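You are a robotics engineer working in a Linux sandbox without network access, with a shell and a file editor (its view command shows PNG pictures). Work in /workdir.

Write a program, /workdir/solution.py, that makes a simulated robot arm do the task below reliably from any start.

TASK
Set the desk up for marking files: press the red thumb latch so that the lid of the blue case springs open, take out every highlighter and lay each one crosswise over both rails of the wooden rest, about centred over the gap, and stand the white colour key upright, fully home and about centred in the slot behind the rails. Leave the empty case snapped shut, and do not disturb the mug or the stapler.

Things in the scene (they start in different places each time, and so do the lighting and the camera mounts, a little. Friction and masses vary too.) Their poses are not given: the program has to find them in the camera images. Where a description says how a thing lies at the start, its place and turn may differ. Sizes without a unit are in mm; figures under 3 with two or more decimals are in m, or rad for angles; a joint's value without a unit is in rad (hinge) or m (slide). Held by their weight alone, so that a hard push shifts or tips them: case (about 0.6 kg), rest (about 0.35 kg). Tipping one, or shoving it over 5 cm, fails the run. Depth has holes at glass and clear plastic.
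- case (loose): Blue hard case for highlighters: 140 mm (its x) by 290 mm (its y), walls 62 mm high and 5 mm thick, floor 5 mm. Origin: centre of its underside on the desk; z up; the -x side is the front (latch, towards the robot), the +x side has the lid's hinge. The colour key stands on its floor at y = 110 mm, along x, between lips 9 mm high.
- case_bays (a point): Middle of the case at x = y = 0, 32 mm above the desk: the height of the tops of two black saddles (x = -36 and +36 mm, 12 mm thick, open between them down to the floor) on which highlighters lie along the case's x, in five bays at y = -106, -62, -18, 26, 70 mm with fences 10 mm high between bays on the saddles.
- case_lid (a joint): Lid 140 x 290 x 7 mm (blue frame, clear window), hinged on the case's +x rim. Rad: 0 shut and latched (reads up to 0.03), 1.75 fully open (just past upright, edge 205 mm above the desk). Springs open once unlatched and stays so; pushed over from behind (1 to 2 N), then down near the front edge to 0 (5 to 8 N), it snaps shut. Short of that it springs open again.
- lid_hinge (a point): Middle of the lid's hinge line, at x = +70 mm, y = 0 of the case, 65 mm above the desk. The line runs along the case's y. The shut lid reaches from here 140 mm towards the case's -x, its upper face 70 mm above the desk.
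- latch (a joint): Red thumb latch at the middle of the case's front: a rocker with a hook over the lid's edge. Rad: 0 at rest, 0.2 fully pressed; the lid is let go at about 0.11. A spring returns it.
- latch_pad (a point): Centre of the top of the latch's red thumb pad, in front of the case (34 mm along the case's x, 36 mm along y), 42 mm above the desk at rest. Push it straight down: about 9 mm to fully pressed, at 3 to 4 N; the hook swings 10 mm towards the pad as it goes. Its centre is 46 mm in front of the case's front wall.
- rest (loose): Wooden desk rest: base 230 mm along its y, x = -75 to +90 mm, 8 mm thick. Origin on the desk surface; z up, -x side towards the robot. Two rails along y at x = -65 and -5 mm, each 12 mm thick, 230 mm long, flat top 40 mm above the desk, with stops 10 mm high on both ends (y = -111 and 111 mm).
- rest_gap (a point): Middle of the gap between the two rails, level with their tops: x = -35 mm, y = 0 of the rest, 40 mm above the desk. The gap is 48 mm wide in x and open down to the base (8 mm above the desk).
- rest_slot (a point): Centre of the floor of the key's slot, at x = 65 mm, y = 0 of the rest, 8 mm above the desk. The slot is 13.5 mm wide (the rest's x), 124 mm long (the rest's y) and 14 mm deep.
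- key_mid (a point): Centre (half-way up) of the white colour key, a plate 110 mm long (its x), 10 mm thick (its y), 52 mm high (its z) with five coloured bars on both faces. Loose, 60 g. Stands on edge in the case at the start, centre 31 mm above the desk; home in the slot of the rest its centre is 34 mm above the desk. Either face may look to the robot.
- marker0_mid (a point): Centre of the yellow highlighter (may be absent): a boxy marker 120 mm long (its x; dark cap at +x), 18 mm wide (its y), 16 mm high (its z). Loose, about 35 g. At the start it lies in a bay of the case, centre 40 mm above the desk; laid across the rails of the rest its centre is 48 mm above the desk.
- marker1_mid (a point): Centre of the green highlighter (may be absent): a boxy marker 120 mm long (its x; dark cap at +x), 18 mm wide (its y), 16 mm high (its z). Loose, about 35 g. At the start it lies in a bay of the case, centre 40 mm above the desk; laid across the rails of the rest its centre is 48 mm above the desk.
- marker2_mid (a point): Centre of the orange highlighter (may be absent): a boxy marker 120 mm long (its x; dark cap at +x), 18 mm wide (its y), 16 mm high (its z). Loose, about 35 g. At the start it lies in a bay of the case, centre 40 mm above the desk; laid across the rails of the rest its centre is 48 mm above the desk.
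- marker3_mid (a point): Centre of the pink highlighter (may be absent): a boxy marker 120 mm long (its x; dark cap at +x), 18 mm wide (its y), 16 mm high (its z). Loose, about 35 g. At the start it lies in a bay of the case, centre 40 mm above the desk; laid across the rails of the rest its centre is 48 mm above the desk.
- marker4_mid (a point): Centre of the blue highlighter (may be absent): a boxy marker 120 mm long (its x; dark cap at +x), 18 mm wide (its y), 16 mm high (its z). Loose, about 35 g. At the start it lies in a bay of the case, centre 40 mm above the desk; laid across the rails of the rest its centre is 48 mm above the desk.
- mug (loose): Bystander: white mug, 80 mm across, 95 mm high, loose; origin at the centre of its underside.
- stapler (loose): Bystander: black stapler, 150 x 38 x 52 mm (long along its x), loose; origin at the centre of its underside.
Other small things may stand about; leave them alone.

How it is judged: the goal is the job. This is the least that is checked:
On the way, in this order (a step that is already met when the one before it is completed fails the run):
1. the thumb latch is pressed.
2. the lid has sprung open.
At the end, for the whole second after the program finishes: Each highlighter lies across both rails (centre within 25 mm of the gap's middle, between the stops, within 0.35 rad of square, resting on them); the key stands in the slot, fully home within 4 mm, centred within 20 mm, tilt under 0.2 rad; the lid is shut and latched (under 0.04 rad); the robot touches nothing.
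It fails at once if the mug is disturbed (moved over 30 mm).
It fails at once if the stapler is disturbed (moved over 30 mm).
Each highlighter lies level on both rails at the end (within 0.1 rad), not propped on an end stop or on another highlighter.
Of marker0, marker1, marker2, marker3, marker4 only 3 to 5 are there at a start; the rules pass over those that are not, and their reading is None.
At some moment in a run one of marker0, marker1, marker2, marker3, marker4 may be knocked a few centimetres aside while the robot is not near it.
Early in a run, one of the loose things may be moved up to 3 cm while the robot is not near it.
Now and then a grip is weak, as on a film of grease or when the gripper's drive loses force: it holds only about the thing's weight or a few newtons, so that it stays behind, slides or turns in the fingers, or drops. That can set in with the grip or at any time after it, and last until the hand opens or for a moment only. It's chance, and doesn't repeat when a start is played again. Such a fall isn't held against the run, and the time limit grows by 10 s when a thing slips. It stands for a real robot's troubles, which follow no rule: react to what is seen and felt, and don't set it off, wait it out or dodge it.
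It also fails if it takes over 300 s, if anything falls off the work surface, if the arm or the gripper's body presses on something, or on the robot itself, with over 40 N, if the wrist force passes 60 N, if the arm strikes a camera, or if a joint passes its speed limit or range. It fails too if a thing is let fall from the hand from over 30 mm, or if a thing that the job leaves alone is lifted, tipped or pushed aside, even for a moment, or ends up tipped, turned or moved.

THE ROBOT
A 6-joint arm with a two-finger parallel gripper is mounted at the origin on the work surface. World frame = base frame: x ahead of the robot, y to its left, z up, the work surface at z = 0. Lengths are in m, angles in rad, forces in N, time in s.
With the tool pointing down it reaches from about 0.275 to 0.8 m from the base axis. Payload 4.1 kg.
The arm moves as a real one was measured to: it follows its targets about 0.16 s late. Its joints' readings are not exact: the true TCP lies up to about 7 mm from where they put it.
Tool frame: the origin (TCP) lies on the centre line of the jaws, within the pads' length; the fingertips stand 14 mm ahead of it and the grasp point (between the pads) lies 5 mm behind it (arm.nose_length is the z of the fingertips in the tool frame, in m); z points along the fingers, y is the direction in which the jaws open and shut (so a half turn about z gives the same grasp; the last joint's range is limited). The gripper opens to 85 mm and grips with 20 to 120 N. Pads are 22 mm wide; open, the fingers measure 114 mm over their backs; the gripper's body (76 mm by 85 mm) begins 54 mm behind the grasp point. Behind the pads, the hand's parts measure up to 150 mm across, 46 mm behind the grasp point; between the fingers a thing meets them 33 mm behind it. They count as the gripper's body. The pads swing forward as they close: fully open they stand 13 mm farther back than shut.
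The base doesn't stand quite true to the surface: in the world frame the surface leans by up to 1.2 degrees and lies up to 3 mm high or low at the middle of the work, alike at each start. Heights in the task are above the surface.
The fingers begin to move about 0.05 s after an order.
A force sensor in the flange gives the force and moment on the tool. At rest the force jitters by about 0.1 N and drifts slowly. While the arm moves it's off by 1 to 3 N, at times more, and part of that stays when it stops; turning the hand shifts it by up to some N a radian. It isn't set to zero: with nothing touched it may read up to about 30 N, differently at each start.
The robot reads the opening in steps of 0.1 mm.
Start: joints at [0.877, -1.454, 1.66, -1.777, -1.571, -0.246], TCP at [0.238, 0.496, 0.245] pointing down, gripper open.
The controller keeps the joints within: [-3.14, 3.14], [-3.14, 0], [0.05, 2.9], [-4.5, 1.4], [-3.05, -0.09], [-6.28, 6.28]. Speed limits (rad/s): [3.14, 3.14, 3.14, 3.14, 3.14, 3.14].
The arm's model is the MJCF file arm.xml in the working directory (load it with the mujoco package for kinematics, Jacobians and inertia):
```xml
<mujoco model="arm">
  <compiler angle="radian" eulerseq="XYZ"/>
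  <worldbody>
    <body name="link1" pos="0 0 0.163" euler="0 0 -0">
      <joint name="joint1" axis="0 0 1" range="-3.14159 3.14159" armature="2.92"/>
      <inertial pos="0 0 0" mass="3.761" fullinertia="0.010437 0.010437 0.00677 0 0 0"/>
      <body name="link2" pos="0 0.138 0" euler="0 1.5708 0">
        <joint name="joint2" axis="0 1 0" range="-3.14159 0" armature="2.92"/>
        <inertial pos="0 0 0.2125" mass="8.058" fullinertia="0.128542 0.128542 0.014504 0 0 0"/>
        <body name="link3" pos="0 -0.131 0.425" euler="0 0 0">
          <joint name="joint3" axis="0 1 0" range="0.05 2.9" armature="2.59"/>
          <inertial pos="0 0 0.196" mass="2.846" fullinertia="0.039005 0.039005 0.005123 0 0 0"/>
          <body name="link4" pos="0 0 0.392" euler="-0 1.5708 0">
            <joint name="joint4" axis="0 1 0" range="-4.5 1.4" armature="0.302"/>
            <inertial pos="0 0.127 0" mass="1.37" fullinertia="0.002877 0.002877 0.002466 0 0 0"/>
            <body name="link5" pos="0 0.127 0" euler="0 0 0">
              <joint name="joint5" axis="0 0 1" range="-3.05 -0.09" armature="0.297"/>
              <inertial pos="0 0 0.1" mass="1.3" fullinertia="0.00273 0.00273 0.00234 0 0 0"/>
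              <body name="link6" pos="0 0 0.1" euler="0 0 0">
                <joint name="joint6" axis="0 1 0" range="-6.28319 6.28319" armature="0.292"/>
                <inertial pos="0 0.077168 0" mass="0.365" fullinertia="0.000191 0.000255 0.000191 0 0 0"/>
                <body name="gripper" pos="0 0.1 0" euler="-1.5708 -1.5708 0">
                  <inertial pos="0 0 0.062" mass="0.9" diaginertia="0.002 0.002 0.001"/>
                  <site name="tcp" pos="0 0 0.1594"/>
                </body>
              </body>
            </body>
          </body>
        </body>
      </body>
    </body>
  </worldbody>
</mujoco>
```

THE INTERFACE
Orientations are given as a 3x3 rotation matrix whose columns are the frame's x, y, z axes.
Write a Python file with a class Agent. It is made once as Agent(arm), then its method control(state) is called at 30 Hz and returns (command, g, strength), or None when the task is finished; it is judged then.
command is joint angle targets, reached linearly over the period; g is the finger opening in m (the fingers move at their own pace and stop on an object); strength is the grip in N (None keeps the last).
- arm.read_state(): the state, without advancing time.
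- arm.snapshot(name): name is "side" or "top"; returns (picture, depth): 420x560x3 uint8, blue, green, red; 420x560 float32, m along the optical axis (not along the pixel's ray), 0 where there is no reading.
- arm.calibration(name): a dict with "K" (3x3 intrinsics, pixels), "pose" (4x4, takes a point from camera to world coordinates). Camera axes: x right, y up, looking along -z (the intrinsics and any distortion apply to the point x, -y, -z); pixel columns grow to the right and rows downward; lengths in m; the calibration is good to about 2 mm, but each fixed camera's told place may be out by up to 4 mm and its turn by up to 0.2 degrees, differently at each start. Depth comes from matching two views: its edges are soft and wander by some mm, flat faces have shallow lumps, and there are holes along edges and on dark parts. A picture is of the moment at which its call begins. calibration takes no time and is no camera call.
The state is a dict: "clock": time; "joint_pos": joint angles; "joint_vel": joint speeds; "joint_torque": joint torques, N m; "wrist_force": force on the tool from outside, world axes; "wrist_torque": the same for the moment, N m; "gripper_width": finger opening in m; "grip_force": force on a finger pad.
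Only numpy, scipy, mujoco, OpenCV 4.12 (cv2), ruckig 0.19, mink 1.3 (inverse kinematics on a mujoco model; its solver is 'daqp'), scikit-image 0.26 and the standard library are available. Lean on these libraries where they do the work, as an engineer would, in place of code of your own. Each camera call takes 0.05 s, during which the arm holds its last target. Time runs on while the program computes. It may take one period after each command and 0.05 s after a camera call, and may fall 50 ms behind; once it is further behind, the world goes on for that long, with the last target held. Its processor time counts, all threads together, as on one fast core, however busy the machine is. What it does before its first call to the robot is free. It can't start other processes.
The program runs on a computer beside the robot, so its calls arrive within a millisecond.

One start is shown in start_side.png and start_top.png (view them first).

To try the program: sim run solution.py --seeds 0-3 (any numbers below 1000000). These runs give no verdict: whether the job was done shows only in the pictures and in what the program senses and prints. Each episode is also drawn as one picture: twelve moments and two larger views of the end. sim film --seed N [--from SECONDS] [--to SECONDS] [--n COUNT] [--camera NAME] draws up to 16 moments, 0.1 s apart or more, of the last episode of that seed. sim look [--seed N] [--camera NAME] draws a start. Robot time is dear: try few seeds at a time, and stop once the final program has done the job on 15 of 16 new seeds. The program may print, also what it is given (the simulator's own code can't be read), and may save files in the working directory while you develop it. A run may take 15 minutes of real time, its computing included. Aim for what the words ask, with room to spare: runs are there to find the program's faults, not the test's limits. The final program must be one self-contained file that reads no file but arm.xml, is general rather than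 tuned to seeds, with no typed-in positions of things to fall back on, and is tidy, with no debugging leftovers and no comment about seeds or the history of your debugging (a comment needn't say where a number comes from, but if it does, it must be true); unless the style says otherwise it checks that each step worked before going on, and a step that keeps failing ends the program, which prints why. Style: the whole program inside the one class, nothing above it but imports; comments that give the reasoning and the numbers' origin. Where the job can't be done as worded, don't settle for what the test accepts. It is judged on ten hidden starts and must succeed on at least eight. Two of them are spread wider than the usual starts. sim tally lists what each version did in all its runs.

View /workdir/start_side.png

View /workdir/start_top.png

```bash
cd /workdir; ls -la; sim --help; sim run --help; sim look --help; sim film --help; nproc; python -V
```

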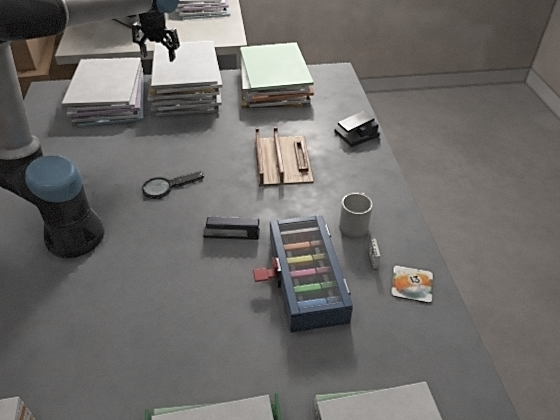

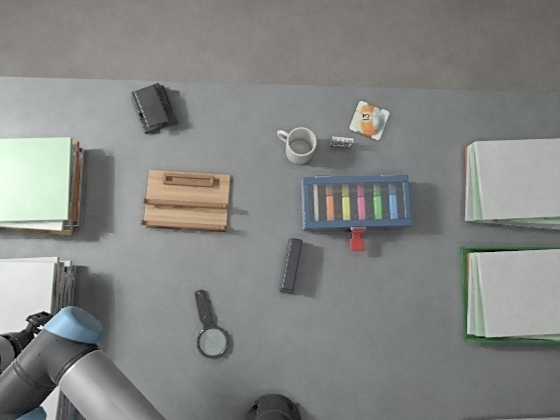

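```text
total 592
drwxr-xr-x  3 agent agent   4096 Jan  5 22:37 .
drwxr-xr-x 23 root  root    4096 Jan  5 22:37 ..
-rw-r--r--  1 agent agent   1908 Jan  1  1970 arm.xml
drwxr-xr-x  2 agent agent   4096 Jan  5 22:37 pics
-rw-r--r--  1 agent agent 313425 Jan  1  1970 start_side.png
-rw-r--r--  1 agent agent 274305 Jan  1  1970 start_top.png
usage: sim [-h] {run,look,film,tally} ...

positional arguments:
  {run,look,film,tally}

options:
  -h, --help            show this help message and exit
usage: sim run [-h] [--seeds SEEDS] [--film] program

positional arguments:
  program

options:
  -h, --help     show this help message and exit
  --seeds SEEDS
  --film
usage: sim look [-h] [--seed SEED] [--camera CAMERA]

options:
  -h, --help       show this help message and exit
  --seed SEED
  --camera CAMERA
usage: sim film [-h] [--seed SEED] [--from START] [--to STOP] [--n N]
                [--camera CAMERA]

options:
  -h, --help       show this help message and exit
  --seed SEED
  --from START
  --to STOP
  --n N
  --camera CAMERA
4
Python 3.13.15
```

```bash
cd /workdir; mkdir -p data; cat > probe.py <<'E'
import numpy as np, pickle, os, time
class Agent:
    def __init__(s, arm):
        s.arm=arm
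    def control(s, st):
        a=s.arm
        d={n:([a.snapshot(n) for i in range(4)],a.calibration(n)) for n in('top','side')}
        d['st']=st
        print([x for x in dir(a) if x[0]!='_'], a.nose_length, st, d['top'][1], d['side'][1])
        f='data/p%d.pkl'%(abs(d['top'][1]['pose'][0,3])*1e7)
        print(f)
        pickle.dump(d,open(f,'wb'))
        return None
E
time sim run probe.py --seeds 0-7; ls data pics
```

```text
seed 0: ran (1.7 s)
  peaks (forces smoothed over 0.04 s; joint_speed as a share of its limit): {'wrist_N': 0.02, 'joint_speed': 0.0}
  printed:
    ['IKError', 'calibration', 'nose_length', 'read_state', 'snapshot'] 0.014 {'clock': 0.0, 'joint_pos': array([ 0.8769  , -1.4535  ,  1.660008, -1.777296, -1.5708  , -0.246108]), 'joint_vel': array([ 9.81853121e-04, -4.95646082e-04, -2.09289446e-03, -8.54107505e-04,
           -1.71739907e-03, -7.90602843e-05]), 'joint_torque': array([ 3.86284852e-01, -2.82896549e+01, -2.26123032e+01, -2.53916293e+00,
            9.62007666e-03,  1.46988335e-02]), 'wrist_force': array([  6.03341375,  11.0508024 , -18.47530072]), 'wrist_torque': array([ 0.26015387, -0.34345995, -0.11934199]), 'grip_force': 0.0, 'gripper_width': 0.085384} {'K': array([[427.07562634,   0.        , 280.80362673],
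           [  0.        , 427.07562634, 215.66148997],
           [  0.        ,   0.        ,   1.        ]]), 'pose': array([[-5.91384773e-03,  9.87456024e-01, -1.57783481e-01,
             3.70776730e-01],
           [-9.99982337e-01, -5.74625435e-03,  1.51834527e-03,
            -7.72033208e-03],
           [ 5.92635169e-04,  1.57789673e-01,  9.87472566e-01,
             1.19556509e+00],
           [ 0.00000000e+00,  0.00000000e+00,  0.00000000e+00,
             1.00000000e+00]])} {'K': array([[514.45740634,   0.        , 279.17395408],
           [  0.        , 514.45740634, 197.237922  ],
           [  0.        ,   0.        ,   1.        ]]), 'pose': array([[ 0.99027714,  0.08036169, -0.11354813,  0.39933012],
           [-0.13786735,  0.67576461, -0.72410965, -0.99029279],
           [ 0.01854113,  0.73272382,  0.6802735 ,  0.99215621],
           [ 0.        ,  0.        ,  0.        ,  1.        ]])}
    data/p3707767.pkl
seed 1: ran (1.7 s)
  peaks (forces smoothed over 0.04 s; joint_speed as a share of its limit): {'wrist_N': 0.02, 'joint_speed': 0.0}
  printed:
    ['IKError', 'calibration', 'nose_length', 'read_state', 'snapshot'] 0.014 {'clock': 0.0, 'joint_pos': array([ 0.8769  , -1.4535  ,  1.659996, -1.777296, -1.5708  , -0.246096]), 'joint_vel': array([-0.00035003,  0.00044324, -0.00180883, -0.00013268,  0.00198883,
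            0.00160147]), 'joint_torque': array([  0.39424819, -28.33780914, -22.59412805,  -2.53370941,
             0.05019947,   0.03420683]), 'wrist_force': array([  1.49496189, -10.92392858,  -4.77459841]), 'wrist_torque': array([-0.10517944,  0.05206925, -0.13498198]), 'grip_force': 0.0, 'gripper_width': 0.085384} {'K': array([[427.07562634,   0.        , 280.80362673],
           [  0.        , 427.07562634, 215.66148997],
           [  0.        ,   0.        ,   1.        ]]), 'pose': array([[-2.03395260e-02,  9.86021155e-01, -1.65374078e-01,
             3.54592057e-01],
           [-9.99788675e-01, -2.05530656e-02,  4.20079806e-04,
             1.74728156e-03],
           [-2.98473669e-03,  1.65347674e-01,  9.86230824e-01,
             1.21869551e+00],
           [ 0.00000000e+00,  0.00000000e+00,  0.00000000e+00,
             1.00000000e+00]])} {'K': array([[514.45740634,   0.        , 279.17395408],
           [  0.        , 514.45740634, 197.237922  ],
           [  0.        ,   0.        ,   1.        ]]), 'pose': array([[ 0.98685653,  0.11720753, -0.11125009,  0.39830959],
           [-0.16136608,  0.67779855, -0.71732149, -0.97543766],
           [-0.00867033,  0.72584539,  0.68780324,  1.00741914],
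           [ 0.        ,  0.        ,  0.        ,  1.        ]])}
    data/p3545920.pkl
seed 2: ran (1.7 s)
  peaks (forces smoothed over 0.04 s; joint_speed as a share of its limit): {'wrist_N': 0.02, 'joint_speed': 0.0}
  printed:
    ['IKError', 'calibration', 'nose_length', 'read_state', 'snapshot'] 0.014 {'clock': 0.0, 'joint_pos': array([ 0.8769  , -1.4535  ,  1.659996, -1.777296, -1.5708  , -0.246096]), 'joint_vel': array([-0.00059021, -0.00075927,  0.00106065,  0.0006424 ,  0.00105558,
           -0.00149527]), 'joint_torque': array([ 3.86416773e-01, -2.83701790e+01, -2.26137382e+01, -2.53989500e+00,
            1.29521894e-02, -2.64422950e-02]), 'wrist_force': array([ -0.45597899,  -3.84297135, -15.95849411]), 'wrist_torque': array([ 0.15475063,  0.20897367, -0.05319559]), 'grip_force': 0.0, 'gripper_width': 0.085384} {'K': array([[427.07562634,   0.        , 280.80362673],
           [  0.        , 427.07562634, 215.66148997],
           [  0.        ,   0.        ,   1.        ]]), 'pose': array([[ 0.01205892,  0.98700674, -0.16022574,  0.36405212],
           [-0.99957787,  0.0161347 ,  0.02416106,  0.0191719 ],
           [ 0.02643233,  0.15986674,  0.98678466,  1.22347118],
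           [ 0.        ,  0.        ,  0.        ,  1.        ]])} {'K': array([[514.45740634,   0.        , 279.17395408],
           [  0.        , 514.45740634, 197.237922  ],
           [  0.        ,   0.        ,   1.        ]]), 'pose': array([[ 0.98755919,  0.09555708, -0.12488267,  0.39456268],
           [-0.1559768 ,  0.69604129, -0.70085502, -0.97362445],
           [ 0.01995183,  0.71161462,  0.70228667,  1.02922767],
           [ 0.        ,  0.        ,  0.        ,  1.        ]])}
    data/p3640521.pkl
seed 3: ran (1.7 s)
  peaks (forces smoothed over 0.04 s; joint_speed as a share of its limit): {'wrist_N': 0.02, 'joint_speed': 0.0}
  printed:
    ['IKError', 'calibration', 'nose_length', 'read_state', 'snapshot'] 0.014 {'clock': 0.0, 'joint_pos': array([ 0.8769  , -1.4535  ,  1.659996, -1.777296, -1.5708  , -0.246096]), 'joint_vel': array([-9.07400619e-04,  1.06603974e-03,  4.66479967e-05,  1.02578911e-03,
           -4.91936218e-04, -1.04297435e-03]), 'joint_torque': array([ 3.55681531e-01, -2.84245635e+01, -2.26220113e+01, -2.49869633e+00,
            3.02809922e-02, -5.25623553e-03]), 'wrist_force': array([5.33426983, 0.24616702, 1.02086597]), 'wrist_torque': array([ 0.00143884, -0.07192928, -0.02762392]), 'grip_force': 0.0, 'gripper_width': 0.085384} {'K': array([[427.07562634,   0.        , 280.80362673],
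           [  0.        , 427.07562634, 215.66148997],
           [  0.        ,   0.        ,   1.        ]]), 'pose': array([[ 0.02329623,  0.99100204, -0.13180377,  0.37837535],
           [-0.9996827 ,  0.02182833, -0.0125711 ,  0.00304972],
           [-0.00958093,  0.13205481,  0.99119611,  1.22272211],
           [ 0.        ,  0.        ,  0.        ,  1.        ]])} {'K': array([[514.45740634,   0.        , 279.17395408],
           [  0.        , 514.45740634, 197.237922  ],
           [  0.        ,   0.        ,   1.        ]]), 'pose': array([[ 0.9888018 ,  0.08801538, -0.12051675,  0.37892517],
           [-0.14803607,  0.68063698, -0.71750863, -0.96835521],
           [ 0.01887636,  0.72731465,  0.68604452,  0.99170648],
           [ 0.        ,  0.        ,  0.        ,  1.        ]])}
    data/p3783753.pkl
seed 4: ran (1.7 s)
  peaks (forces smoothed over 0.04 s; joint_speed as a share of its limit): {'wrist_N': 0.02, 'joint_speed': 0.0}
  printed:
    ['IKError', 'calibration', 'nose_length', 'read_state', 'snapshot'] 0.014 {'clock': 0.0, 'joint_pos': array([ 0.8769  , -1.4535  ,  1.659996, -1.777296, -1.5708  , -0.246096]), 'joint_vel': array([-0.00019177,  0.0005598 , -0.00071196, -0.00091223, -0.0010004 ,
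            0.00037909]), 'joint_torque': array([ 3.80012558e-01, -2.83986714e+01, -2.26221757e+01, -2.52533237e+00,
           -1.98889165e-02, -2.00852664e-02]), 'wrist_force': array([-13.57929259,  -1.3791901 ,  -3.96759796]), 'wrist_torque': array([ 0.00443288,  0.41895915, -0.14350578]), 'grip_force': 0.0, 'gripper_width': 0.085384} {'K': array([[427.07562634,   0.        , 280.80362673],
           [  0.        , 427.07562634, 215.66148997],
           [  0.        ,   0.        ,   1.        ]]), 'pose': array([[ 0.01467461,  0.98539082, -0.16967494,  0.35670794],
           [-0.99974854,  0.01158201, -0.01920208, -0.0102923 ],
           [-0.01695638,  0.16991405,  0.98531299,  1.22064766],
           [ 0.        ,  0.        ,  0.        ,  1.        ]])} {'K': array([[514.45740634,   0.        , 279.17395408],
           [  0.        , 514.45740634, 197.237922  ],
           [  0.        ,   0.        ,   1.        ]]), 'pose': array([[ 0.99479153,  0.06132604, -0.08141818,  0.41353443],
           [-0.10126278,  0.68586336, -0.72065061, -1.00303737],
           [ 0.0116471 ,  0.72514176,  0.68850111,  1.02182585],
           [ 0.        ,  0.        ,  0.        ,  1.        ]])}
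    data/p3567079.pkl
seed 5: ran (1.7 s)
  peaks (forces smoothed over 0.04 s; joint_speed as a share of its limit): {'wrist_N': 0.02, 'joint_speed': 0.0}
  printed:
    ['IKError', 'calibration', 'nose_length', 'read_state', 'snapshot'] 0.014 {'clock': 0.0, 'joint_pos': array([ 0.8769  , -1.4535  ,  1.659996, -1.777308, -1.5708  , -0.246108]), 'joint_vel': array([ 0.00054209,  0.0021364 , -0.00110312, -0.00177155,  0.00048215,
           -0.00010934]), 'joint_torque': array([ 3.83644911e-01, -2.84659755e+01, -2.26589572e+01, -2.50840681e+00,
           -2.97449610e-02,  1.71063996e-02]), 'wrist_force': array([  2.30189519, -12.91539949,  -2.60739482]), 'wrist_torque': array([-0.78562915, -0.25031009,  0.53435428]), 'grip_force': 0.0, 'gripper_width': 0.085384} {'K': array([[427.07562634,   0.        , 280.80362673],
           [  0.        , 427.07562634, 215.66148997],
           [  0.        ,   0.        ,   1.        ]]), 'pose': array([[-0.01488169,  0.98824061, -0.15218094,  0.36543535],
           [-0.99977539, -0.01240972,  0.01718056,  0.0136578 ],
           [ 0.01509001,  0.15240243,  0.98820331,  1.20887737],
           [ 0.        ,  0.        ,  0.        ,  1.        ]])} {'K': array([[514.45740634,   0.        , 279.17395408],
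           [  0.        , 514.45740634, 197.237922  ],
           [  0.        ,   0.        ,   1.        ]]), 'pose': array([[ 0.98570794,  0.12003418, -0.11820176,  0.38170551],
           [-0.16828651,  0.66947405, -0.72352204, -0.97779826],
           [-0.00771436,  0.73307318,  0.68010602,  1.01010342],
           [ 0.        ,  0.        ,  0.        ,  1.        ]])}
    data/p3654353.pkl
seed 6: ran (1.7 s)
  peaks (forces smoothed over 0.04 s; joint_speed as a share of its limit): {'wrist_N': 0.02, 'joint_speed': 0.0}
  printed:
    ['IKError', 'calibration', 'nose_length', 'read_state', 'snapshot'] 0.014 {'clock': 0.0, 'joint_pos': array([ 0.8769  , -1.4535  ,  1.659996, -1.777296, -1.5708  , -0.246096]), 'joint_vel': array([-1.02246652e-03,  1.76427757e-03, -2.22396750e-05, -1.06430377e-03,
           -7.28483507e-04,  5.22775115e-04]), 'joint_torque': array([ 3.68593558e-01, -2.84025473e+01, -2.26161679e+01, -2.49091907e+00,
            4.80966695e-02,  1.64306264e-02]), 'wrist_force': array([-5.5432974 , 14.87896145,  1.61120628]), 'wrist_torque': array([0.38998262, 0.12928713, 0.07010248]), 'grip_force': 0.0, 'gripper_width': 0.085384} {'K': array([[427.07562634,   0.        , 280.80362673],
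           [  0.        , 427.07562634, 215.66148997],
           [  0.        ,   0.        ,   1.        ]]), 'pose': array([[ 0.00965869,  0.99000412, -0.14070734,  0.3931821 ],
           [-0.9999525 ,  0.00937884, -0.00265192, -0.01279435],
           [-0.00130574,  0.14072627,  0.99004768,  1.21006501],
           [ 0.        ,  0.        ,  0.        ,  1.        ]])} {'K': array([[514.45740634,   0.        , 279.17395408],
           [  0.        , 514.45740634, 197.237922  ],
           [  0.        ,   0.        ,   1.        ]]), 'pose': array([[ 0.99342208,  0.04910931, -0.10344492,  0.40020321],
           [-0.10923697,  0.67740333, -0.72745585, -0.99013785],
           [ 0.03434908,  0.73397072,  0.67831197,  1.00410859],
           [ 0.        ,  0.        ,  0.        ,  1.        ]])}
    data/p3931821.pkl
seed 7: ran (1.7 s)
  peaks (forces smoothed over 0.04 s; joint_speed as a share of its limit): {'wrist_N': 0.02, 'joint_speed': 0.0}
  printed:
    ['IKError', 'calibration', 'nose_length', 'read_state', 'snapshot'] 0.014 {'clock': 0.0, 'joint_pos': array([ 0.8769  , -1.4535  ,  1.659996, -1.777308, -1.5708  , -0.246096]), 'joint_vel': array([-7.49297673e-04,  1.76477487e-04, -6.23653422e-05,  1.20937437e-04,
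            1.48558432e-03, -1.19237296e-03]), 'joint_torque': array([ 3.79059027e-01, -2.83611445e+01, -2.26459324e+01, -2.45589802e+00,
           -1.51858077e-02, -5.10591842e-02]), 'wrist_force': array([  3.16116416, -10.41726231,   1.08864232]), 'wrist_torque': array([-0.21508548, -0.07197496, -0.01116127]), 'grip_force': 0.0, 'gripper_width': 0.085384} {'K': array([[427.07562634,   0.        , 280.80362673],
           [  0.        , 427.07562634, 215.66148997],
           [  0.        ,   0.        ,   1.        ]]), 'pose': array([[ 0.02790618,  0.98520026, -0.16912036,  0.35439167],
           [-0.99951398,  0.02514959, -0.01842021, -0.00602694],
           [-0.01389429,  0.1695522 ,  0.98542326,  1.20092289],
           [ 0.        ,  0.        ,  0.        ,  1.        ]])} {'K': array([[514.45740634,   0.        , 279.17395408],
           [  0.        , 514.45740634, 197.237922  ],
           [  0.        ,   0.        ,   1.        ]]), 'pose': array([[ 0.98716817,  0.11705532, -0.10861429,  0.38189729],
           [-0.15930864,  0.67531907, -0.72011451, -0.99507559],
           [-0.01094393,  0.72817732,  0.68530141,  1.01045803],
           [ 0.        ,  0.        ,  0.        ,  1.        ]])}
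    data/p3543916.pkl
8 run
data:
p3543916.pkl
p3545920.pkl
p3567079.pkl
p3640521.pkl
p3654353.pkl
p3707767.pkl
p3783753.pkl
p3931821.pkl

pics:

real	0m16.548s
user	0m0.037s
sys	0m0.004s
```

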